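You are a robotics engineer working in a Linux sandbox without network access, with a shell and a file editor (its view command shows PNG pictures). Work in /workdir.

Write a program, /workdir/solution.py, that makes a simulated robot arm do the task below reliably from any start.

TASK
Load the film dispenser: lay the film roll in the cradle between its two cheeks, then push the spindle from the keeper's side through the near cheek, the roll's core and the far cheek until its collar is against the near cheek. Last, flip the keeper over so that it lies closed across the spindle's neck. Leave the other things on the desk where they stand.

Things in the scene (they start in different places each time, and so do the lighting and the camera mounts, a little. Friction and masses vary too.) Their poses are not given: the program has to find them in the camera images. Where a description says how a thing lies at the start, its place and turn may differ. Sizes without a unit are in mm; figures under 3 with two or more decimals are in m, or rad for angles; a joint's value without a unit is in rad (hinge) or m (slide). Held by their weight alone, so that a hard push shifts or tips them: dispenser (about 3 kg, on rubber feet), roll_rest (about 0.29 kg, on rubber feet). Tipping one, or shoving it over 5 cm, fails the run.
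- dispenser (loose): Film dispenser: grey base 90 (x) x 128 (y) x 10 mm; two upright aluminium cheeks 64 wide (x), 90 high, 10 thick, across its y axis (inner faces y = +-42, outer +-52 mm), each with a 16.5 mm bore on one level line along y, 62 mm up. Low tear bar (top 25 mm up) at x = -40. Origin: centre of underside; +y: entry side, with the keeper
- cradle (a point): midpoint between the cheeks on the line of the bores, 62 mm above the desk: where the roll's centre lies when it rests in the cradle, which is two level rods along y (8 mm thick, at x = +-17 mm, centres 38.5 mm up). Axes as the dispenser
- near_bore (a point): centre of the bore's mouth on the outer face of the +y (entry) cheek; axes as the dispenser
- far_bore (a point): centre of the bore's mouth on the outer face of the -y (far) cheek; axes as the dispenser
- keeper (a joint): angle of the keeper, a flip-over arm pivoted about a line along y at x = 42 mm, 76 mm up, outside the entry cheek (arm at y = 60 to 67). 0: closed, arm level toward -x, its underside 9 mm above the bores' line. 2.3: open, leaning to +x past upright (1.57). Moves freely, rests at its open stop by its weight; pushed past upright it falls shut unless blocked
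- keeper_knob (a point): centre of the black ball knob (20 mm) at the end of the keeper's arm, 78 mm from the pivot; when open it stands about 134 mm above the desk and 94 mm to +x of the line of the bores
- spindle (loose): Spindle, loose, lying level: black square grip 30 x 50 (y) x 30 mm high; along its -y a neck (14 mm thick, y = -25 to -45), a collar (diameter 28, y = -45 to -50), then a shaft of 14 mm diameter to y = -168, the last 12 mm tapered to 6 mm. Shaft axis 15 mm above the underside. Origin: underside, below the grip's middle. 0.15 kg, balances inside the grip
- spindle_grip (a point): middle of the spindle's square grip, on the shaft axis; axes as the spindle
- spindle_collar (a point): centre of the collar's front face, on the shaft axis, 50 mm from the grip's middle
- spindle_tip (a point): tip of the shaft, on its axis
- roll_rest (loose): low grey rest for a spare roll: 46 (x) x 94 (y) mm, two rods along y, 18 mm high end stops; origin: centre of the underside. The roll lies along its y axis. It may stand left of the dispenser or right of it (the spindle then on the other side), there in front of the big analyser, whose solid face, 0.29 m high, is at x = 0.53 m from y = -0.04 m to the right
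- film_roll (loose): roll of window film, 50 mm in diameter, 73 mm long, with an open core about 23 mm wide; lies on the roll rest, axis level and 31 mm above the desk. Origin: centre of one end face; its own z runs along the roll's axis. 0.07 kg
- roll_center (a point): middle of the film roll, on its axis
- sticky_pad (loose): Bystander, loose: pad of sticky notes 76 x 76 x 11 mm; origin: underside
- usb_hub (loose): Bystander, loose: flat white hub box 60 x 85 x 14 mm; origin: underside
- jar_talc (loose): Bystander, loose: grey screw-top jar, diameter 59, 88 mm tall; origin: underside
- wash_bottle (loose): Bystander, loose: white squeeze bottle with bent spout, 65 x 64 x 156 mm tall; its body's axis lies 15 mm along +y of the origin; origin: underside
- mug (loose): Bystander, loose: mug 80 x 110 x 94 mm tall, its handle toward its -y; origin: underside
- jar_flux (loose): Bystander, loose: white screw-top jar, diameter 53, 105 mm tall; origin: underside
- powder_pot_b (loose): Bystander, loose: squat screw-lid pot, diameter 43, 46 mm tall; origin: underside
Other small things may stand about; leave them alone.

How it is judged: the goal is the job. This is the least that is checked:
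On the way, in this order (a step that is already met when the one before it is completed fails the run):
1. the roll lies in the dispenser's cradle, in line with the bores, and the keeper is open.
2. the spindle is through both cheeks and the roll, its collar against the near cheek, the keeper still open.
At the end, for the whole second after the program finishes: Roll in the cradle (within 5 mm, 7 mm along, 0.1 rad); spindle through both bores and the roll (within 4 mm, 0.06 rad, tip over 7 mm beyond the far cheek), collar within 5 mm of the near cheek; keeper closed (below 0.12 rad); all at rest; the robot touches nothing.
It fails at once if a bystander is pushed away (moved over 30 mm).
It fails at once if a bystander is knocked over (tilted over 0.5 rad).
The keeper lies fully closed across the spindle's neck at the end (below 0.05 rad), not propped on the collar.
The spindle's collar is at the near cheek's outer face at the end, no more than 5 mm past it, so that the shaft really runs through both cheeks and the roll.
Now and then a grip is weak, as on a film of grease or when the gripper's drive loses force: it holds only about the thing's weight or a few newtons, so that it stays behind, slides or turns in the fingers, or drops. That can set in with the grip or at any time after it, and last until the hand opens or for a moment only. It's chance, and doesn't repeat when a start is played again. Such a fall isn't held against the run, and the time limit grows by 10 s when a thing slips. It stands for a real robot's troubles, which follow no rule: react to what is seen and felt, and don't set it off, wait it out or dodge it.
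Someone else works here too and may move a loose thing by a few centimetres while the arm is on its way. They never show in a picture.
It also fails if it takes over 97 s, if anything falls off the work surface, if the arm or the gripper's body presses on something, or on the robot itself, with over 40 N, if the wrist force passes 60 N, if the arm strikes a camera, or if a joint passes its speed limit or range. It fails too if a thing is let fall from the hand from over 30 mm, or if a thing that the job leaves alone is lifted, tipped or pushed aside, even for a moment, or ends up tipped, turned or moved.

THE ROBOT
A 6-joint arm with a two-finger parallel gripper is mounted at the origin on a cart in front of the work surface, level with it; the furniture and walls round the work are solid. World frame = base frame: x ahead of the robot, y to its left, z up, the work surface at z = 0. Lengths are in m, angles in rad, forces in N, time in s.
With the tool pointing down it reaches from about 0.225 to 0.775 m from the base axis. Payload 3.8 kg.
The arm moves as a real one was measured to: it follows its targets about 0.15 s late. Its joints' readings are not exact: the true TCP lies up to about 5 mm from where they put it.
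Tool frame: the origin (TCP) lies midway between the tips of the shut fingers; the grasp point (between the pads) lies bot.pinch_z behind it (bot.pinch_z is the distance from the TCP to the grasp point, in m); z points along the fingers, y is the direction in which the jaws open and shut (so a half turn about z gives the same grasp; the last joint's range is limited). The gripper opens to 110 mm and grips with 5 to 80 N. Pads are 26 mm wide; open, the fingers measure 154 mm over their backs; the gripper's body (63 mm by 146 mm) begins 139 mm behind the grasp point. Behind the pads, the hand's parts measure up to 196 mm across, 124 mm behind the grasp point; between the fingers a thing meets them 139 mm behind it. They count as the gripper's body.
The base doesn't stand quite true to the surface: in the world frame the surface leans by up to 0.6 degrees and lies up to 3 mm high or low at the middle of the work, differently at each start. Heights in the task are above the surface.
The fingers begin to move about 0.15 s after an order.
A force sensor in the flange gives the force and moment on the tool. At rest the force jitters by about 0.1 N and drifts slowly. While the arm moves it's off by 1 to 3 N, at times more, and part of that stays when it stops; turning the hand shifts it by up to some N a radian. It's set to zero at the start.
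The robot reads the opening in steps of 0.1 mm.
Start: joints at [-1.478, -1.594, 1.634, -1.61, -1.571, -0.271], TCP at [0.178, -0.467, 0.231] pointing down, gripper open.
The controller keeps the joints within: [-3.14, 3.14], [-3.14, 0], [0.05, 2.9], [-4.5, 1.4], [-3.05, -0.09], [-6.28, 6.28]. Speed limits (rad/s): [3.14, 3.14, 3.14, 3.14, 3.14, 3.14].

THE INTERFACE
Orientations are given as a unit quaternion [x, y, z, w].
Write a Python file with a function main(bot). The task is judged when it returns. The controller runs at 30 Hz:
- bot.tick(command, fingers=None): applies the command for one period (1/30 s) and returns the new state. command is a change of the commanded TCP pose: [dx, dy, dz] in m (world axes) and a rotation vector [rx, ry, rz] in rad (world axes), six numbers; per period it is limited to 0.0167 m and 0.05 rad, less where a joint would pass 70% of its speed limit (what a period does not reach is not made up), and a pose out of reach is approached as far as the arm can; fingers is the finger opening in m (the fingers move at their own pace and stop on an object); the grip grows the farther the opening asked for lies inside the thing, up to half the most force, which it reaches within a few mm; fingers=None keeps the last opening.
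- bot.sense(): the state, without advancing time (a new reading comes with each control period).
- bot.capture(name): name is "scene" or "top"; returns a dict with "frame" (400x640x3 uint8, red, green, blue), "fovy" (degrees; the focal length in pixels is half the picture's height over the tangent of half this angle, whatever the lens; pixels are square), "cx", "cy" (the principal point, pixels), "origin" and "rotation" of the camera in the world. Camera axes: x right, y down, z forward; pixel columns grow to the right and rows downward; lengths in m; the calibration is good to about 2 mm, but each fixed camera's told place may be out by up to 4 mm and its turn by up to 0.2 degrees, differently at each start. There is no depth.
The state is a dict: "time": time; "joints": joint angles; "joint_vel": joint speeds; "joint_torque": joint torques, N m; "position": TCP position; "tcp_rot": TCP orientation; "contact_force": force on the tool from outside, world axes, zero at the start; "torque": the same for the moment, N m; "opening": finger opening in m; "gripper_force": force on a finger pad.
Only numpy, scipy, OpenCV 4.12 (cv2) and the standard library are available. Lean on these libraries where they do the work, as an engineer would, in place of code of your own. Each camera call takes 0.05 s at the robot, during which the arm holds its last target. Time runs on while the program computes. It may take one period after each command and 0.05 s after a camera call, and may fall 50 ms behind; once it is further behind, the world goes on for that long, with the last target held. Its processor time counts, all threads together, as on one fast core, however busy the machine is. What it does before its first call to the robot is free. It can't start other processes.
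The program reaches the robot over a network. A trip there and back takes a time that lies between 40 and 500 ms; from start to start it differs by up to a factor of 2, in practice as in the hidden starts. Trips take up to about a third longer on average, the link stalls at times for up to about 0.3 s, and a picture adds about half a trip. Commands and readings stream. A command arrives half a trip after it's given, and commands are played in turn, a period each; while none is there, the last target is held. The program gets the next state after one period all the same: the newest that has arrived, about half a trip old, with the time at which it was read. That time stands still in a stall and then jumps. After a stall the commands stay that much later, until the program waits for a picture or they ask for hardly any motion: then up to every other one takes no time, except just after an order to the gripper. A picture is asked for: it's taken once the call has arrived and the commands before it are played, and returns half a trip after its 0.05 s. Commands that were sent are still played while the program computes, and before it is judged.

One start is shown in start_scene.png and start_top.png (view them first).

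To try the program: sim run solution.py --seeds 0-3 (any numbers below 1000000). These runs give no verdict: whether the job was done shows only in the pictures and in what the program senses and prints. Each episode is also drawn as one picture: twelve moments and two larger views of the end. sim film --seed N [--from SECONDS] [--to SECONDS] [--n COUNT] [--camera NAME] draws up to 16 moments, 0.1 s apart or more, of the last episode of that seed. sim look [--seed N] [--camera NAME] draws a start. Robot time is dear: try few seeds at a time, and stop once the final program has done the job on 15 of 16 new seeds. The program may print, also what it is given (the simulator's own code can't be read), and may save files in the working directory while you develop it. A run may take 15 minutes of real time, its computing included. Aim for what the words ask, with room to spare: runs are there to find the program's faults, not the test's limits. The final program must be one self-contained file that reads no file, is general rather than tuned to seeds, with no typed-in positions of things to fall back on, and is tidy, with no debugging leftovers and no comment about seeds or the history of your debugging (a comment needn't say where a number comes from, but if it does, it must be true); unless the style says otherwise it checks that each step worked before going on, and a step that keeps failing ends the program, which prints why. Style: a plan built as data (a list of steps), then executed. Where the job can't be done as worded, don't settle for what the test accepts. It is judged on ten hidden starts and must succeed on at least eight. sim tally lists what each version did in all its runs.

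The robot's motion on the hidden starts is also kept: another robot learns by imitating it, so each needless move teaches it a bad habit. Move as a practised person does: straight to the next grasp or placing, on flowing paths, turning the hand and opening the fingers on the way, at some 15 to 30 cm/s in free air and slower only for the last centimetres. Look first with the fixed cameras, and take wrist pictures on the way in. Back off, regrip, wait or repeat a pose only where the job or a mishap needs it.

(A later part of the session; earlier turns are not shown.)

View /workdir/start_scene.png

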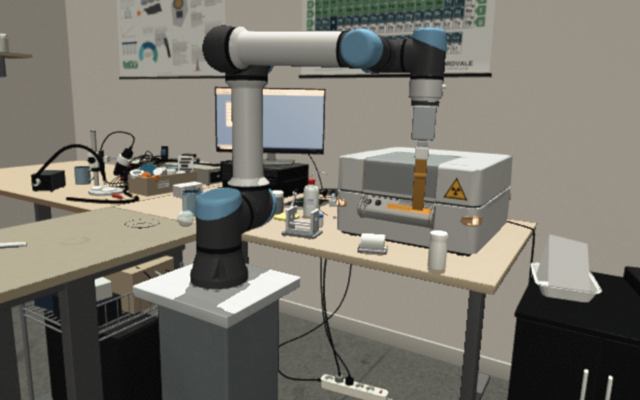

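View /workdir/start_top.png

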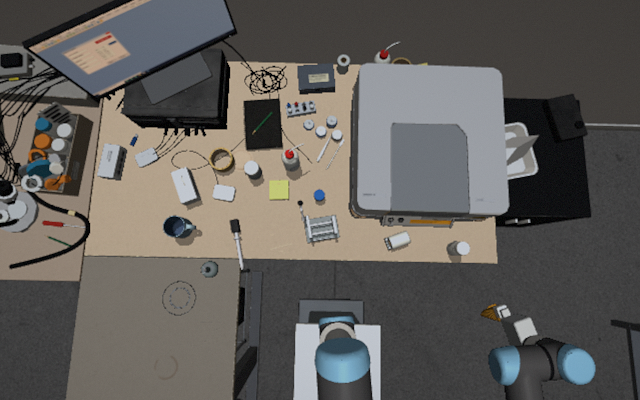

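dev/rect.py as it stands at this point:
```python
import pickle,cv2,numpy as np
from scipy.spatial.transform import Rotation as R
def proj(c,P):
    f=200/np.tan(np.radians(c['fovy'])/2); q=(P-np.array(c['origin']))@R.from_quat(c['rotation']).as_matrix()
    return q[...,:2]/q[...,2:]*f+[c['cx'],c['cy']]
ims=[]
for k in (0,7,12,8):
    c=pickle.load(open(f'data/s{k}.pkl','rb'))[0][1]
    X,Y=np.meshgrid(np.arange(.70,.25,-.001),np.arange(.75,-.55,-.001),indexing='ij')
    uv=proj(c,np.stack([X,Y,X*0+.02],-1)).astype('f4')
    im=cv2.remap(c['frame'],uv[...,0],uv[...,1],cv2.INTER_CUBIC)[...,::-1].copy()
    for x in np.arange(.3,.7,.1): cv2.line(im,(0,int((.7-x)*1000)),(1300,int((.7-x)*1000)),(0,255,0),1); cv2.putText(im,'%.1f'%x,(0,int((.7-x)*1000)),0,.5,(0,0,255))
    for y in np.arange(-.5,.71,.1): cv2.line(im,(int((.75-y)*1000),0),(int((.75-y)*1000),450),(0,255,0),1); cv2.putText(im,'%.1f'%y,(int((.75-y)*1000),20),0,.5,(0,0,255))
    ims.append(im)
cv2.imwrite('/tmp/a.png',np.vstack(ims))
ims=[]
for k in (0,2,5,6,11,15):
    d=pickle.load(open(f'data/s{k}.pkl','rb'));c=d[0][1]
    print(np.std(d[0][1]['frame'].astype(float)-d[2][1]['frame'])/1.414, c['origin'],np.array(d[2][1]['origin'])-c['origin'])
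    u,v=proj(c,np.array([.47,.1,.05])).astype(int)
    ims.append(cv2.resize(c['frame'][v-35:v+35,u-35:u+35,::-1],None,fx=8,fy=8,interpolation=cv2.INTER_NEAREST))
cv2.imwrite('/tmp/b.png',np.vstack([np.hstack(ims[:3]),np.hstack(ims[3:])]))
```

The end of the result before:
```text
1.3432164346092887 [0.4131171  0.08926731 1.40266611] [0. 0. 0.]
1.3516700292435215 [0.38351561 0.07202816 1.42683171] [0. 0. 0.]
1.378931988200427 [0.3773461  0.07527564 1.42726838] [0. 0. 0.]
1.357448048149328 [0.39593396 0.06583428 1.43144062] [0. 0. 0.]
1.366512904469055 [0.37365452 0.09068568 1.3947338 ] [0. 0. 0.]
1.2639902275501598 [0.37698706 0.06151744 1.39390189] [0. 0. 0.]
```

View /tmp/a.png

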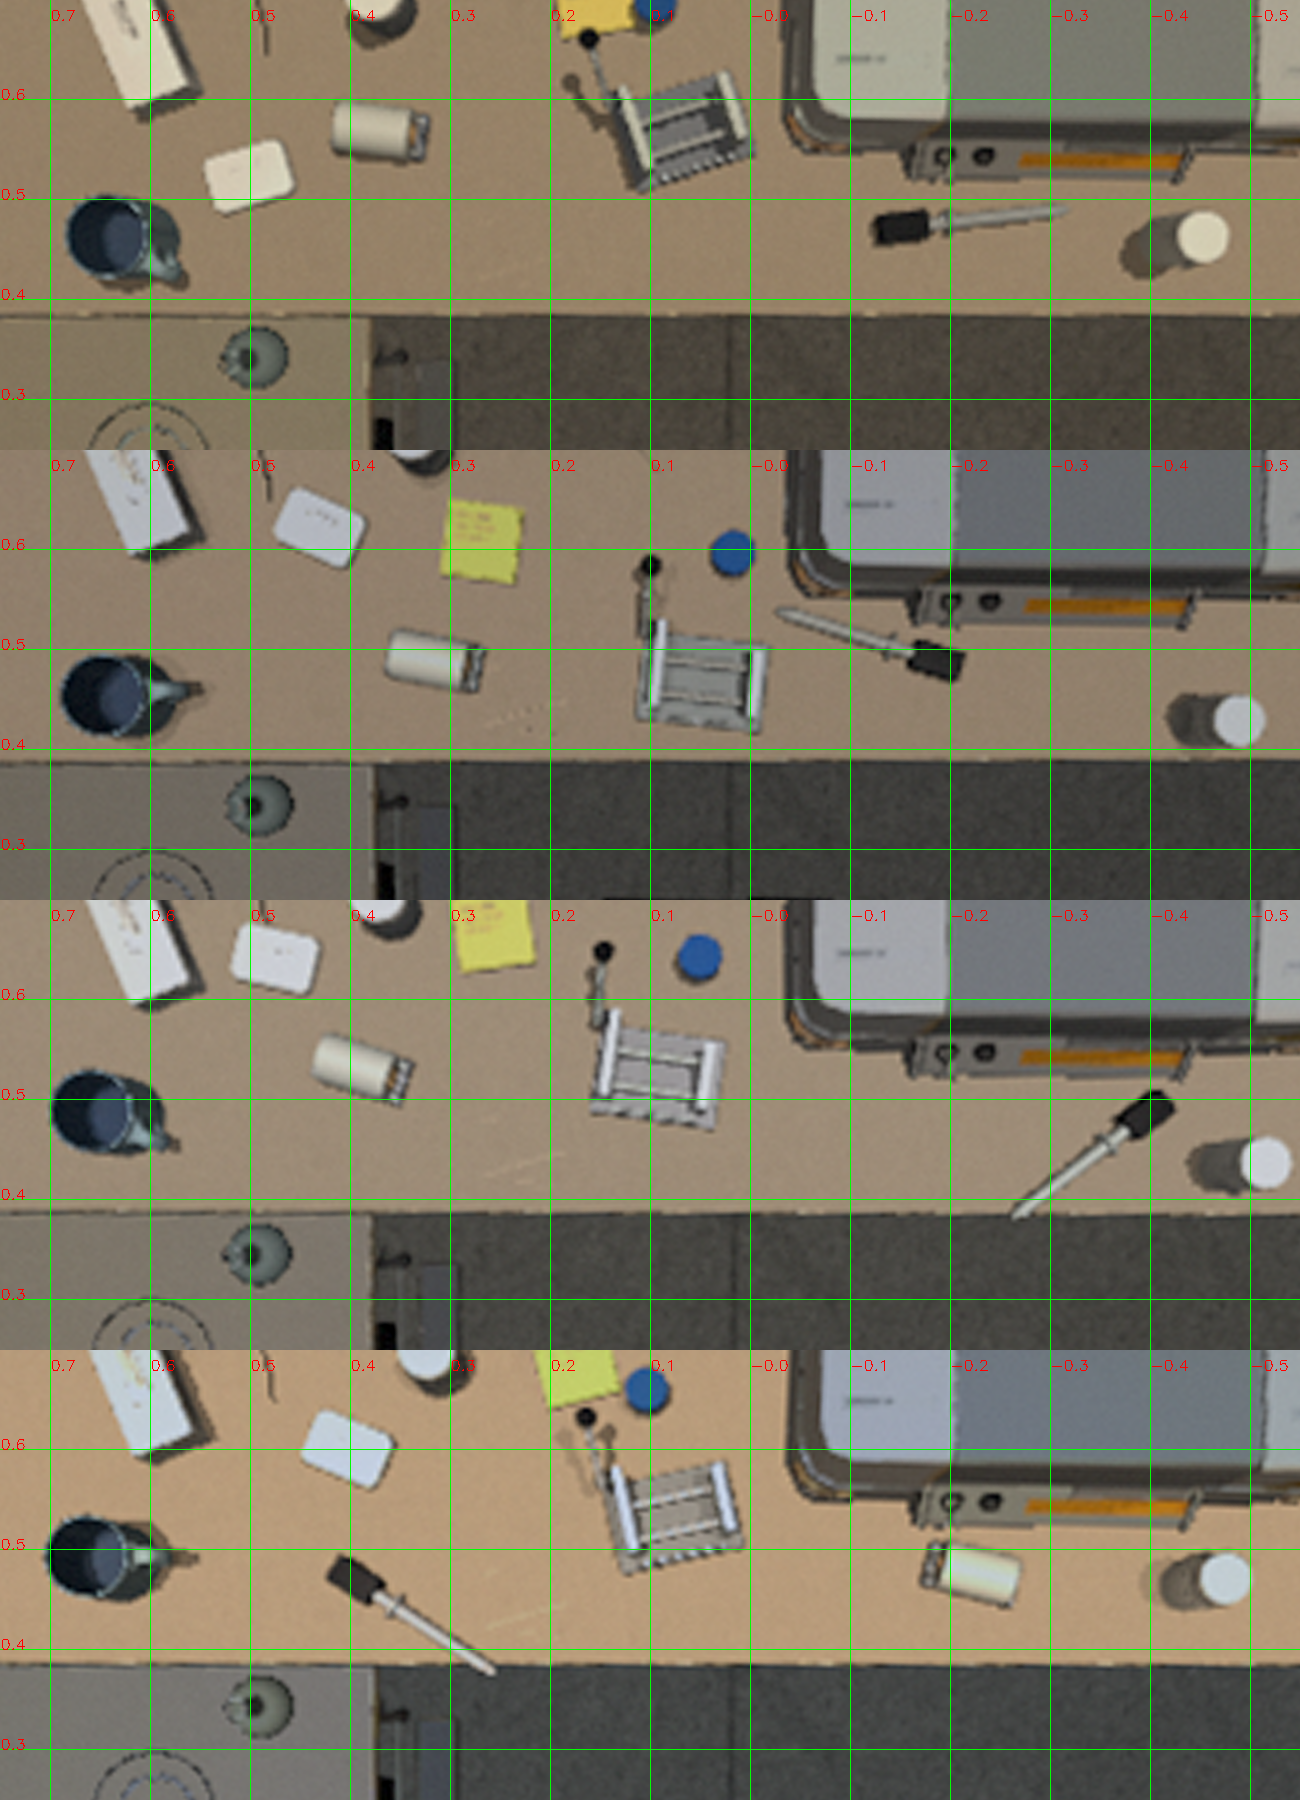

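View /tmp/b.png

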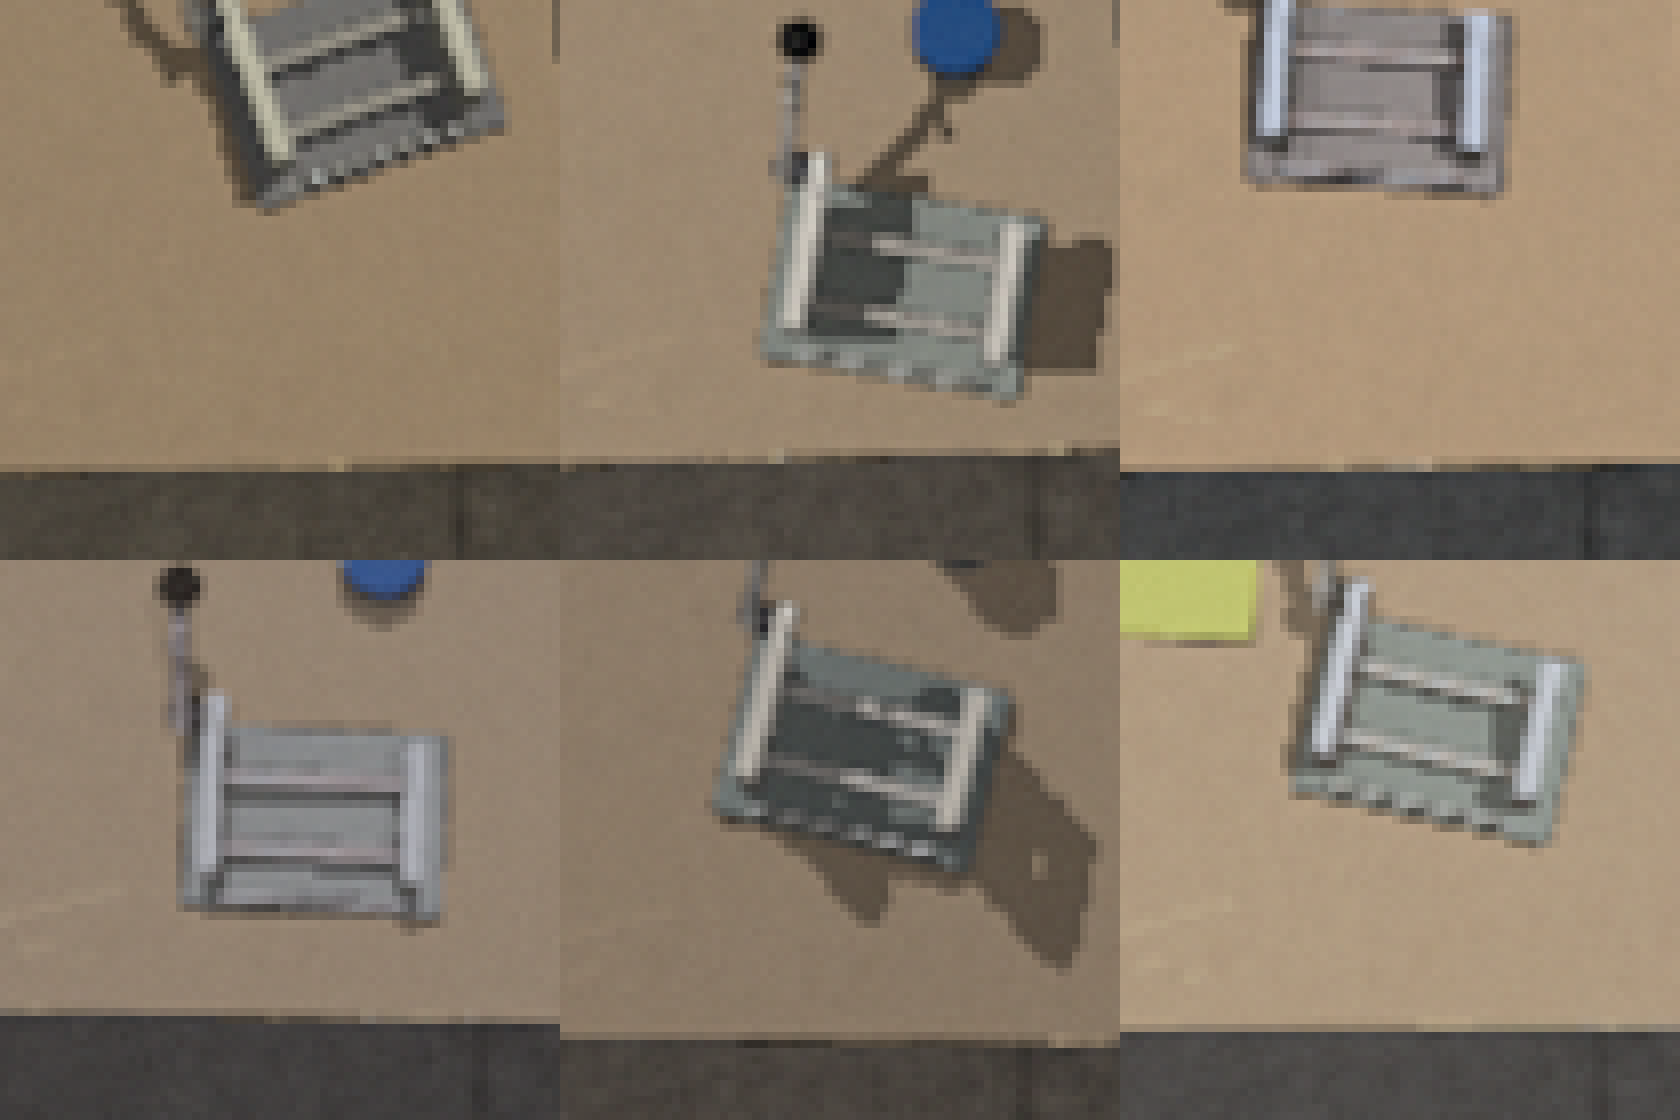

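```bash
cd /workdir; cat > dev/exp1.py <<'E'
import numpy as np, pickle
from scipy.spatial.transform import Rotation as R
def down(yaw): # jaw axis heading
    y=np.array([np.cos(yaw),np.sin(yaw),0]);z=np.array([0,0,-1.]);return R.from_matrix(np.c_[np.cross(y,z),y,z])
def main(bot):
    s=bot.sense(); st={'p':np.array(s['position']),'r':R.from_quat(s['tcp_rot'])}; log=[];pics=[]
    def tick(p,r,f=None):
        s=bot.tick(np.r_[p-st['p'],(r*st['r'].inv()).as_rotvec()],f); st['p'],st['r']=p,r
        log.append((p.copy(),r.as_quat(),f,s)); return s
    def move(p,r,T,f=None):
        p0,r0=st['p'],st['r'];w=(r*r0.inv()).as_rotvec();n=int(T*30)
        for i in range(1,n+1):
            u=i/n;u=u*u*(3-2*u);tick(p0+(np.array(p)-p0)*u,R.from_rotvec(w*u)*r0,f)
    def wait(T,f=None):
        for i in range(int(T*30)): s=tick(st['p'],st['r'],f)
        return s
    def snap(): pics.append((bot.capture('scene'),bot.capture('top'),bot.sense()))
    print(st['r'].as_matrix().round(2))
    snap()
    move([-.35,-.5,.30],down(np.pi/2+.55-np.pi*0),3.5); wait(.7)
    for f in (.11,.07,.05,.03,0.):
        wait(1.1,f); snap()
    move([-.35,-.5,.30],down(.55),2); wait(.7);snap()
    move([.2,-.45,.25],down(.3),3); move([.43,-.05,.25],down(0),2.5);wait(.7);snap()
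    move([.43,-.03,.02],down(0),2); s=wait(1); f0=np.array(s['contact_force']);snap()
    for i in range(200):
        s=tick(st['p']-[0,0,.00015],st['r'])
        if s['contact_force'][2]-f0[2]>8: break
    wait(1);snap()
    move([.43,-.03,.1],down(0),1.5); wait(1)
    pickle.dump((log,pics),open('/workdir/data/exp1.pkl','wb'))
E
sim run dev/exp1.py --seeds 5; cat > dev/v1.py <<'E'
import pickle,cv2,numpy as np
from scipy.spatial.transform import Rotation as R
from rect import proj
log,pics=pickle.load(open('data/exp1.pkl','rb'))
ims=[]
for c,t,s in pics[1:7]:
    P=np.array(s['position']);M=R.from_quat(s['tcp_rot']).as_matrix()
    if c is pics[6][0]: M=M[:,[1,0,2]]
    Z,Y=np.meshgrid(np.arange(-.32,.03,.0005),np.arange(-.12,.12,.0005),indexing='ij')
    uv=proj(c,P+Z[...,None]*M[:,2]+Y[...,None]*M[:,1]).astype('f4')
    im=cv2.remap(c['frame'],uv[...,0],uv[...,1],cv2.INTER_CUBIC)[...,::-1].copy()
    for z in np.arange(-.3,.01,.05): cv2.line(im,(0,int((z+.32)*2000)),(480,int((z+.32)*2000)),(0,255,0),1)
    for y in np.arange(-.1,.11,.05): cv2.line(im,(int((y+.12)*2000),0),(int((y+.12)*2000),700),(0,255,0),1)
    ims.append(im);print(s['opening'])
cv2.imwrite('/tmp/a.png',np.vstack([np.hstack(ims[:3]),np.hstack(ims[3:])]))
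for i,(p,q,f,s) in enumerate(log):
    if i%6==0: print(i,'%.2f'%s['time'],(p*1000).round(1),((s['position']-p)*1000).round(1),np.round(s['contact_force'],1),np.round(s['torque'],2),f,s['opening'],round(s['gripper_force'],1))
E
sed -i 's/^ims=\[\]$/if __name__!="__main__": raise SystemExit\n&/' /dev/null; head -5 dev/rect.py > dev/rect_.py; mv dev/rect_.py dev/rect.py; python3 dev/v1.py
```

View /tmp/a.png

```text
seed 5: ran (37.93 s)
  peaks (forces smoothed over 0.04 s; joint_speed as a share of its limit): {'wrist_N': 40.24, 'joint_speed': 0.37}
  printed:
    [[-0.36  0.93  0.  ]
     [ 0.93  0.36 -0.  ]
     [-0.   -0.   -1.  ]]
seed 5 drawn, picture: /workdir/pics/film_17_5.png
1 run
0.110014
0.069948
0.049982
0.030016
0.000402
0.000402
0 0.72 [ 177.8 -467.3  231.1] [ 0.1  0.  -0. ] [-0.2 -0.2  0.1] [ 0. -0. -0.] None 0.11055000000000001 0.0
6 0.93 [ 171.2 -467.7  232. ] [ 6.7  0.4 -0.9] [-0.  -0.4  0.2] [-0.01 -0.02 -0.01] None 0.11055000000000001 0.0
12 1.12 [ 155.7 -468.7  234. ] [19.5  1.2 -2.6] [-0.2 -0.5  0.8] [-0.03 -0.03  0.  ] None 0.11055000000000001 0.0
18 1.32 [ 132.3 -470.1  237.1] [31.8  2.  -4.2] [ 0.4  0.8 -0.3] [-0.01 -0.08  0.02] None 0.11055000000000001 0.0
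24 1.49 [ 102.4 -472.   241. ] [46.3  2.8 -6.1] [ 0.5 -0.4  0.4] [-0.02 -0.05  0.02] None 0.11055000000000001 0.0
30 1.72 [  67.  -474.2  245.6] [52.6  3.1 -6.9] [ 0.3 -0.5  0.7] [-0.01 -0.03 -0.01] None 0.11055000000000001 0.0
36 1.92 [  27.5 -476.6  250.7] [59.9  3.5 -7.8] [ 1.  -0.3  0.1] [-0.04 -0.02 -0.01] None 0.11055000000000001 0.0
42 2.12 [ -15.2 -479.2  256.3] [65.3  3.8 -8.5] [-0.1 -1.4 -0. ] [-0.07  0.01 -0.02] None 0.11055000000000001 0.0
48 2.27 [ -59.7 -482.   262.1] [ 84.2   5.  -11. ] [-0.9 -1.4  0.2] [-0.08 -0.04 -0.02] None 0.11055000000000001 0.0
54 2.52 [-104.9 -484.8  268. ] [ 78.3   4.6 -10.2] [-1.5 -2.8 -0.5] [-0.11  0.13 -0.06] None 0.11055000000000001 0.0
60 2.72 [-149.6 -487.6  273.8] [ 86.8   5.1 -11.3] [-1.1 -1.4  0.4] [-0.12  0.07 -0.07] None 0.11055000000000001 0.0
66 2.90 [-192.6 -490.2  279.5] [ 89.1   5.2 -11.6] [-0.5 -2.8 -0.3] [-0.15  0.11 -0.07] None 0.11055000000000001 0.0
72 3.09 [-232.8 -492.7  284.7] [ 86.5   5.  -11.2] [-2.3 -3.1  0.1] [-0.17  0.12 -0.12] None 0.11055000000000001 0.0
78 3.32 [-268.9 -495.   289.4] [74.3  4.3 -9.6] [-3.  -4.8  2.5] [-0.2   0.16 -0.15] None 0.11055000000000001 0.0
84 3.52 [-299.8 -496.9  293.5] [65.3  3.8 -8.4] [-1.9 -3.4 -0.2] [-0.27  0.16 -0.16] None 0.11055000000000001 0.0
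90 3.68 [-324.3 -498.4  296.7] [59.7  3.5 -7.7] [-1.4 -3.3 -0.2] [-0.29  0.14 -0.18] None 0.11055000000000001 0.0
96 3.92 [-341.3 -499.5  298.9] [40.4  2.4 -5.2] [-1.7 -5.3 -1.4] [-0.31  0.16 -0.19] None 0.11055000000000001 0.0
102 4.08 [-349.4 -500.   299.9] [28.1  1.7 -3.7] [-0.7 -5.1  0.1] [-0.32  0.14 -0.19] None 0.11055000000000001 0.0
108 4.32 [-350. -500.  300.] [ 8.7  0.5 -1.2] [-2.1 -5.6  0.2] [-0.32  0.13 -0.2 ] None 0.11055000000000001 0.0
114 4.53 [-350. -500.  300.] [ 1.   0.1 -0.2] [-2.  -5.5  0.6] [-0.32  0.13 -0.19] None 0.11055000000000001 0.0
120 4.73 [-350. -500.  300.] [ 0.  0. -0.] [-1.2 -5.   0.3] [-0.36  0.08 -0.22] None 0.11055000000000001 0.0
126 4.92 [-350. -500.  300.] [-0.  0. -0.] [-1.2 -5.5  0.1] [-0.36  0.09 -0.22] 0.11 0.11055000000000001 0.0
132 5.11 [-350. -500.  300.] [ 0.  0. -0.] [-1.1 -5.6  0.3] [-0.36  0.07 -0.23] 0.11 0.11055000000000001 0.0
138 5.33 [-350. -500.  300.] [-0.  0.  0.] [-1.3 -5.9 -0.3] [-0.32  0.07 -0.22] 0.11 0.110014 0.0
144 5.53 [-350. -500.  300.] [-0.  0.  0.] [-1.  -5.7  0. ] [-0.35  0.07 -0.22] 0.11 0.110014 0.0
150 5.72 [-350. -500.  300.] [-0.  0. -0.] [-1.1 -5.4 -0.2] [-0.34  0.09 -0.22] 0.11 0.110014 0.0
156 5.92 [-350. -500.  300.] [-0.  0. -0.] [-1.  -5.6 -0.1] [-0.37  0.07 -0.22] 0.11 0.110014 0.0
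162 6.71 [-350. -500.  300.] [-0.  0.  0.] [-0.8 -5.7  0.1] [-0.35  0.08 -0.24] 0.07 0.110014 0.0
168 6.90 [-350. -500.  300.] [-0.  0. -0.] [-1.2 -5.4  0.2] [-0.36  0.09 -0.22] 0.07 0.10519 0.0
174 7.08 [-350. -500.  300.] [-0. -0.  0.] [-0.9 -5.6 -0.2] [-0.34  0.08 -0.23] 0.07 0.071288 0.0
180 7.30 [-350. -500.  300.] [-0.  0. -0.] [-0.9 -5.8  0.2] [-0.34  0.08 -0.23] 0.07 0.069948 0.0
186 7.48 [-350. -500.  300.] [-0.  0. -0.] [-1.1 -5.5  0.4] [-0.34  0.08 -0.23] 0.07 0.069948 0.0
192 8.31 [-350. -500.  300.] [-0.  0. -0.] [-1.1 -5.9  0. ] [-0.34  0.08 -0.22] 0.05 0.069948 0.0
198 8.54 [-350. -500.  300.] [-0.  0. -0.] [-1.2 -5.2  0. ] [-0.35  0.08 -0.22] 0.05 0.069948 0.0
204 8.74 [-350. -500.  300.] [ 0. -0. -0.] [-1.2 -5.6 -0.1] [-0.35  0.07 -0.23] 0.05 0.051858 0.0
210 8.95 [-350. -500.  300.] [-0.  0.  0.] [-1.5 -5.4  0.4] [-0.34  0.11 -0.23] 0.05 0.049982 0.0
216 9.13 [-350. -500.  300.] [-0.  0. -0.] [-0.9 -5.5 -0.1] [-0.35  0.1  -0.22] 0.05 0.049982 0.0
222 9.28 [-350. -500.  300.] [-0.  0.  0.] [-1.1 -5.7 -0. ] [-0.36  0.08 -0.23] 0.05 0.049982 0.0
228 10.14 [-350. -500.  300.] [-0.  0. -0.] [-1.1 -5.7 -0.2] [-0.37  0.08 -0.22] 0.03 0.049982 0.0
234 10.34 [-350. -500.  300.] [-0.  0. -0.] [-1.  -5.7  0.4] [-0.35  0.08 -0.22] 0.03 0.047034 0.0
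240 10.53 [-350. -500.  300.] [-0. -0. -0.] [-0.9 -5.5 -0.2] [-0.34  0.08 -0.23] 0.03 0.030284000000000002 0.0
246 10.72 [-350. -500.  300.] [-0. -0.  0.] [-1.1 -5.6  0.2] [-0.35  0.07 -0.22] 0.03 0.030016 0.0
252 10.93 [-350. -500.  300.] [-0.  0. -0.] [-1.6 -5.8  0.1] [-0.36  0.09 -0.22] 0.03 0.030016 0.0
258 11.73 [-350. -500.  300.] [-0.  0. -0.] [-0.7 -5.7  0.5] [-0.37  0.08 -0.24] 0.0 0.030016 0.0
264 11.92 [-350. -500.  300.] [-0.  0. -0.] [-1.2 -6.1  0.1] [-0.35  0.07 -0.23] 0.0 0.030016 0.0
270 12.12 [-350. -500.  300.] [-0.  0. -0.] [-0.7 -5.6  0.4] [-0.35  0.07 -0.22] 0.0 0.005494000000000001 0.0
276 12.32 [-350. -500.  300.] [-0. -0.  0.] [-1.1 -5.5  0.1] [-0.36  0.09 -0.24] 0.0 0.000402 0.0
282 12.53 [-350. -500.  300.] [-0.  0.  0.] [-0.9 -5.8 -0. ] [-0.36  0.07 -0.22] 0.0 0.000402 0.0
288 12.72 [-350. -500.  300.] [-0.  0. -0.] [-0.9 -5.8  0.4] [-0.35  0.09 -0.25] 0.0 0.000402 0.0
294 13.49 [-350. -500.  300.] [ 0.  0. -0.] [-1.2 -5.9 -0. ] [-0.35  0.08 -0.23] None 0.000402 0.0
300 13.69 [-350. -500.  300.] [-0. -0. -0.] [-1.5 -5.9 -0.1] [-0.36  0.08 -0.23] None 0.000402 0.0
306 13.91 [-350. -500.  300.] [ 0. -0. -0.] [-1.3 -5.2  0.2] [-0.33  0.1  -0.23] None 0.000402 0.0
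312 14.10 [-350. -500.  300.] [-0.  0. -0.] [-2.7 -3.6 -0. ] [-0.27  0.12 -0.18] None 0.000402 0.0
318 14.31 [-350. -500.  300.] [-0.  0. -0.] [-1.2 -3.7 -0.2] [-0.24  0.14 -0.18] None 0.000402 0.0
324 14.51 [-350. -500.  300.] [-0.  0. -0.] [-1.7 -3.1 -0.2] [-0.21  0.13 -0.13] None 0.000402 0.0
330 14.72 [-350. -500.  300.] [-0.  0.  0.] [-1.1 -1.9  0.3] [-0.18  0.13 -0.1 ] None 0.000402 0.0
336 14.90 [-350. -500.  300.] [-0.  0.  0.] [-1.5 -2.7 -1.3] [-0.14  0.11 -0.07] None 0.000402 0.0
342 15.10 [-350. -500.  300.] [-0.  0. -0.] [-1.  -0.1 -0.4] [-0.06  0.08 -0.04] None 0.000402 0.0
348 15.26 [-350. -500.  300.] [ 0. -0. -0.] [-1.7 -0.6 -0.2] [-0.03  0.03  0.  ] None 0.000402 0.0
354 15.51 [-350. -500.  300.] [ 0. -0. -0.] [-0.3 -0.7 -0.9] [-0.02  0.03 -0.  ] None 0.000402 0.0
360 15.71 [-350. -500.  300.] [-0. -0. -0.] [-0.1 -0.8 -0.5] [-0.03  0.03 -0.01] None 0.000402 0.0
366 15.91 [-350. -500.  300.] [-0.  0. -0.] [-0.3 -0.3 -0.1] [-0.03  0.03  0.01] None 0.000402 0.0
372 16.72 [-349.8 -500.   300. ] [-0.2 -0.   0. ] [-0.4 -0.2  0. ] [-0.01  0.02  0.  ] None 0.000402 0.0
378 16.91 [-340.5 -499.1  299.1] [-9.4 -0.9  0.9] [-0.5 -0.1 -0.1] [-0.03  0.05 -0.01] None 0.000402 0.0
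384 17.11 [-318.9 -497.2  297.2] [-26.8  -2.4   2.3] [-1.  -0.5  0.2] [-0.07  0.15 -0.02] None 0.000402 0.0
390 17.30 [-286.8 -494.3  294.3] [-44.8  -4.1   4. ] [-0.8 -1.1  1.9] [-0.04  0.16 -0.03] None 0.000402 0.0
396 17.51 [-246.3 -490.6  290.6] [-58.8  -5.4   5.4] [-1.  -1.1  0.6] [-0.03  0.13 -0.03] None 0.000402 0.0
402 17.69 [-199.2 -486.3  286.3] [-75.2  -7.    6.9] [-1.9 -0.7 -1.1] [-0.05  0.11  0.01] None 0.000402 0.0
408 17.88 [-147.6 -481.6  281.6] [-86.2  -8.1   7.9] [-0.4 -1.6 -1.1] [-0.06  0.07 -0.01] None 0.000402 0.0
414 18.12 [ -93.3 -476.7  276.7] [-83.6  -8.    7.7] [-0.1  0.1  0.6] [-0.03  0.08 -0.05] None 0.000402 0.0
420 18.31 [ -38.4 -471.7  271.7] [-87.9  -8.5   8.1] [-2.6  0.8 -0.2] [-0.01  0.06 -0.02] None 0.000402 0.0
426 18.50 [  15.2 -466.8  266.8] [-89.2  -8.7   8.2] [ 1.4 -2.2 -0.1] [-0.04  0.04 -0.02] None 0.000402 0.0
432 18.71 [  65.5 -462.2  262.2] [-82.9  -8.1   7.6] [ 1.1  0.7 -0.5] [-0.   -0.    0.01] None 0.000402 0.0
438 18.91 [ 110.6 -458.1  258.1] [-75.6  -7.4   6.9] [-1.2  0.9  0.6] [-0.02  0.    0.01] None 0.000402 0.0
444 19.12 [ 148.5 -454.7  254.7] [-63.4  -6.2   5.8] [-0.1  0.2 -1.1] [-0.02 -0.02  0.01] None 0.000402 0.0
450 19.31 [ 177.4 -452.1  252.1] [-51.7  -5.    4.7] [ 0.9 -0.3  0.2] [-0.02 -0.05  0.  ] None 0.000402 0.0
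456 19.51 [ 195.1 -450.4  250.4] [-35.   -3.4   3.2] [-0.1 -0.1 -1.2] [-0.02 -0.07 -0.01] None 0.000402 0.0
462 19.68 [ 200.1 -449.8  250. ] [-17.9  -1.9   1.6] [ 0.6  1.1 -0.5] [-0.01 -0.08 -0.01] None 0.000402 0.0
468 19.90 [ 205.6 -440.2  250. ] [ -8.5 -10.    0.2] [ 0.8 -0.1 -0.3] [-0.01 -0.08 -0.  ] None 0.000402 0.0
474 20.11 [ 218.3 -418.1  250. ] [-16.6 -28.6  -0. ] [-0.8 -1.5  0.6] [-0.11  0.03  0.01] None 0.000402 0.0
480 20.30 [ 236.8 -386.   250. ] [-26.9 -46.8  -0.1] [-0.3 -0.3 -0.5] [-0.12  0.04  0.04] None 0.000402 0.0
486 20.49 [ 259.6 -346.3  250. ] [-35.7 -62.4   0. ] [ 0.9 -0.3  0.5] [-0.07 -0.02  0.04] None 0.000402 0.0
492 20.71 [ 285.4 -301.5  250. ] [-40.4 -70.9   0.1] [-0.4 -2.8 -2. ] [-0.09  0.01  0.03] None 0.000402 0.0
498 20.91 [ 312.7 -254.   250. ] [-43.7 -76.9   0.1] [ 0.5 -1.8  1.2] [-0.08 -0.02  0.05] None 0.000402 0.0
504 21.11 [ 340.1 -206.3  250. ] [-44.6 -78.9   0.1] [1.2 0.3 2.2] [-0.04 -0.03  0.04] None 0.000402 0.0
510 21.32 [ 366.2 -160.9  250. ] [-42.5 -75.2   0.1] [4.2 1.4 1.2] [ 0.01 -0.06  0.02] None 0.000402 0.0
516 21.48 [ 389.7 -120.2  250. ] [-44.1 -78.    0. ] [ 0.6 -0.3  0.3] [ 0.01 -0.05  0.04] None 0.000402 0.0
522 21.71 [408.9 -86.6 250. ] [-35. -62.   0.] [ 0.2 -0.3 -0.3] [ 0.04 -0.08  0.02] None 0.000402 0.0
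528 21.91 [422.7 -62.7 250. ] [-26.7 -47.3   0. ] [1.6 0.3 0.5] [ 0.06 -0.09  0.01] None 0.000402 0.0
534 22.07 [429.5 -50.8 250. ] [-18.6 -32.8   0. ] [ 2.5  0.1 -0.2] [ 0.06 -0.09  0.04] None 0.000402 0.0
540 22.30 [430. -50. 250.] [-5.3 -9.4  0. ] [2.  1.1 0.1] [ 0.1  -0.14  0.05] None 0.000402 0.0
546 22.50 [430. -50. 250.] [-0.6 -1.   0. ] [ 0.9 -0.4  0.2] [ 0.04 -0.09  0.03] None 0.000402 0.0
552 22.70 [430. -50. 250.] [-0.  -0.1 -0. ] [ 0.9 -0.2  0.1] [-0.01 -0.07  0.04] None 0.000402 0.0
558 23.50 [430.  -50.  249.8] [-0.  -0.   0.2] [ 1.5 -0.4  0.2] [ 0.03 -0.07  0.04] None 0.000402 0.0
564 23.68 [430.  -49.2 241.3] [ 0.  -0.8  8.6] [ 0.9 -0.3  0.3] [-0.01 -0.06  0.03] None 0.000402 0.0
570 23.89 [430.  -47.6 222.3] [ 0.  -2.2 25. ] [0.7 0.5 1. ] [-0.02 -0.08  0.03] None 0.000402 0.0
576 24.09 [430.  -45.3 195.4] [ 0.1 -3.5 39.5] [ 1.4 -0.6  0.8] [-0.   -0.07  0.03] None 0.000402 0.0
582 24.27 [430.  -42.5 163.5] [ 0.2 -4.6 51.7] [ 0.8 -0.5  0.9] [-0.04 -0.08  0.07] None 0.000402 0.0
588 24.50 [430.  -39.5 129.3] [ 0.3 -4.8 53.8] [ 1.5 -0.3 -0.2] [ 0.   -0.09  0.04] None 0.000402 0.0
594 24.69 [430.  -36.6  95.5] [ 0.3 -5.  56.1] [1.6 1.1 0. ] [ 0.01 -0.07  0.02] None 0.000402 0.0
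600 24.88 [430.  -33.9  64.9] [ 0.3 -4.9 55.3] [ 2.1 -0.4  0.5] [ 0.01 -0.08  0.04] None 0.000402 0.0
606 25.10 [430.  -31.8  40.4] [ 0.2 -3.8 43. ] [ 2.3 -0.7  0.9] [-0.   -0.08  0.04] None 0.000402 0.0
612 25.28 [430.  -30.4  24.5] [ 0.1 -2.9 32.6] [ 1.4 -0.4 -0.2] [ 0.01 -0.07  0.01] None 0.000402 0.0
618 25.45 [430. -30.  20.] [ 0.  -1.6 18.2] [ 2.   0.1 -0.4] [ 0.02 -0.09  0.04] None 0.000402 0.0
624 25.69 [430. -30.  20.] [-0.1 -0.2  2.6] [2.2 0.7 0.3] [ 0.04 -0.1   0.02] None 0.000402 0.0
630 25.89 [430. -30.  20.] [-0.1 -0.   0.2] [ 1.2 -0.1  0.5] [ 0.01 -0.07  0.02] None 0.000402 0.0
636 26.10 [430. -30.  20.] [-0. -0.  0.] [ 1.6 -0.1  0.6] [ 0.03 -0.06  0.04] None 0.000402 0.0
642 26.28 [430. -30.  20.] [ 0. -0.  0.] [ 1.6 -0.3  0.3] [ 0.01 -0.08  0.04] None 0.000402 0.0
648 27.07 [430.  -30.   19.8] [-0.   0.   0.1] [ 1.5 -0.3  0.4] [ 0.01 -0.08  0.03] None 0.000402 0.0
654 27.26 [430.  -30.   18.9] [-0.  0.  1.] [ 1.6 -0.3  0.6] [-0.   -0.09  0.04] None 0.000402 0.0
660 27.45 [430. -30.  18.] [-0.  -0.   1.5] [1.6 0.2 0.5] [-0.01 -0.08  0.03] None 0.000402 0.0
666 27.68 [430.  -30.   17.1] [-0.   0.   1.5] [1.6 0.  0.5] [-0.01 -0.07  0.04] None 0.000402 0.0
672 27.87 [430.  -30.   16.2] [ 0.  -0.   2.1] [1.4 0.  0. ] [-0.02 -0.08  0.06] None 0.000402 0.0
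678 28.08 [430.  -30.   15.3] [-0.   0.   2.1] [1.3 0.1 0.3] [ 0.   -0.08  0.03] None 0.000402 0.0
684 28.28 [430.  -30.   14.4] [-0.   0.   2.1] [ 1.5  0.1 -0.1] [ 0.01 -0.1   0.03] None 0.000402 0.0
690 28.46 [430.  -30.   13.5] [-0.   0.   2.2] [ 1.5 -0.1  0.2] [ 0.   -0.06  0.03] None 0.000402 0.0
696 28.68 [430.  -30.   12.6] [ 0.  -0.   2.1] [0.8 0.1 0.7] [ 0.01 -0.06  0.03] None 0.000402 0.0
702 28.86 [430.  -30.   11.7] [0.  0.  2.2] [ 1.4 -0.1  0.4] [-0.   -0.07  0.05] None 0.000402 0.0
708 29.07 [430.  -30.   10.8] [-0.  -0.   2.2] [ 1.8 -0.3 -0.1] [ 0.   -0.1   0.04] None 0.000402 0.0
714 29.28 [430.  -30.    9.9] [-0.   0.   2.1] [1.4 0.1 0.4] [ 0.01 -0.09  0.02] None 0.000402 0.0
720 29.48 [430. -30.   9.] [-0.   0.   2.1] [1.1 0.1 0.5] [-0.   -0.08  0.03] None 0.000402 0.0
726 29.69 [430.  -30.    8.1] [-0.   0.   2.1] [ 0.7 -0.1  0.2] [ 0.01 -0.06  0.03] None 0.000402 0.0
732 29.89 [430.  -30.    7.2] [-0.   0.   2.1] [ 1.  -0.3  0.6] [-0.03 -0.04  0.03] None 0.000402 0.0
738 30.06 [430.  -30.    6.3] [0.  0.  2.2] [ 1.3 -0.2  0.9] [ 0.   -0.07  0.03] None 0.000402 0.0
744 30.28 [430.  -30.    5.4] [-0.   0.   2.1] [1.7 0.1 0.6] [ 0.   -0.07  0.03] None 0.000402 0.0
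750 30.49 [430.  -30.    4.5] [0.  0.  2.1] [ 1.7 -0.2  0.5] [ 0.01 -0.11  0.03] None 0.000402 0.0
756 30.69 [430.  -30.    3.6] [-0.   0.   2.1] [1.5 0.3 0.7] [ 0.02 -0.08  0.03] None 0.000402 0.0
762 30.88 [430.  -30.    2.7] [-0.   0.   2.2] [1.7 0.1 0.5] [ 0.01 -0.09  0.02] None 0.000402 0.0
768 31.08 [430.  -30.    1.8] [-0.   0.   2.1] [ 1.8  0.3 -0.1] [ 0.02 -0.08  0.03] None 0.000402 0.0
774 31.27 [430.  -30.    0.9] [-0.   0.   2.2] [ 1.3 -0.2  0.7] [-0.   -0.07  0.03] None 0.000402 0.0
780 31.48 [430. -30.   0.] [0.  0.  2.2] [1.8 0.1 0.1] [ 0.03 -0.08  0.03] None 0.000402 0.0
786 31.68 [430.  -30.   -0.9] [-0.   0.   2.1] [ 1.4 -0.2  0.3] [ 0.01 -0.08  0.04] None 0.000402 0.0
792 31.88 [430.  -30.   -1.8] [-0.   0.   2.1] [ 1.3 -0.1  0.1] [-0.01 -0.09  0.04] None 0.000402 0.0
798 32.08 [430.  -30.   -2.7] [-0.   0.   2.1] [ 1.3 -0.4  0.8] [-0.   -0.06  0.05] None 0.000402 0.0
804 32.25 [430.  -30.   -3.6] [ 0.  -0.   2.3] [1.2 0.4 3.5] [0.11 0.17 0.04] None 0.000402 1.4
810 32.46 [430. -30.  -4.] [ 0.2 -0.1  2.2] [-2.7  1.5 14. ] [0.52 1.41 0.03] None 0.000402 6.7
816 32.68 [430. -30.  -4.] [ 0.4 -0.1  1.5] [-8.1  3.1 27.8] [1.13 3.21 0.02] None 0.000402 13.6
822 32.86 [430. -30.  -4.] [ 0.5 -0.2  1.2] [-11.9   4.   36.3] [1.55 4.45 0.02] None 0.000402 18.1
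828 33.06 [430. -30.  -4.] [ 0.5 -0.2  1.2] [-12.5   4.5  37.8] [1.59 4.68 0.04] None 0.000402 18.7
834 33.28 [430. -30.  -4.] [ 0.5 -0.2  1.2] [-12.2   4.5  37.8] [1.61 4.67 0.02] None 0.000402 18.7
840 33.94 [430.  -30.   -2.7] [ 0.5 -0.2 -0.1] [-12.4   4.6  38.2] [1.61 4.68 0.02] None 0.000402 18.7
846 34.25 [430.  -30.    6.8] [ 0.5 -0.2 -9.6] [-11.3   4.5  36.3] [1.53 4.45 0.03] None 0.000402 17.8
852 34.45 [430. -30.  23.] [ -0.    0.  -22.8] [ 1.5  0.  -0.9] [ 0.03 -0.09  0.02] None 0.000402 0.0
858 34.62 [430.  -30.   42.8] [ -0.1   0.  -33. ] [ 1.7 -0.  -0.3] [ 0.03 -0.11  0.03] None 0.000402 0.0
864 34.85 [430.  -30.   63.4] [  0.   -0.  -34.4] [ 2.1 -0.3 -0.5] [ 0.03 -0.12  0.04] None 0.000402 0.0
870 35.05 [430.  -30.   81.8] [  0.1  -0.  -32.6] [ 1.   0.2 -0.2] [ 0.01 -0.08  0.04] None 0.000402 0.0
876 35.23 [430.  -30.   94.9] [  0.1  -0.  -27.4] [ 1.2 -0.1 -1.1] [ 0.03 -0.13  0.03] None 0.000402 0.0
882 35.44 [430. -30. 100.] [  0.1  -0.  -14.6] [1.9 0.6 0.1] [ 0.03 -0.13  0.02] None 0.000402 0.0
888 35.61 [430. -30. 100.] [ 0.1 -0.  -4.8] [ 1.3 -0.2 -0.2] [ 0.04 -0.13  0.04] None 0.000402 0.0
894 35.86 [430. -30. 100.] [ 0.   0.  -0.2] [ 1.4  0.3 -1.1] [ 0.05 -0.1   0.02] None 0.000402 0.0
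900 36.05 [430. -30. 100.] [-0. -0. -0.] [ 1.2 -0.  -0.5] [ 0.03 -0.1   0.02] None 0.000402 0.0
906 36.25 [430. -30. 100.] [-0. -0.  0.] [ 1.8 -0.2 -0.4] [ 0.03 -0.1   0.03] None 0.000402 0.0
912 36.46 [430. -30. 100.] [-0. -0.  0.] [ 1.5  0.2 -0.9] [ 0.05 -0.11  0.02] None 0.000402 0.0
sed: couldn't edit /dev/null: not a regular file
```

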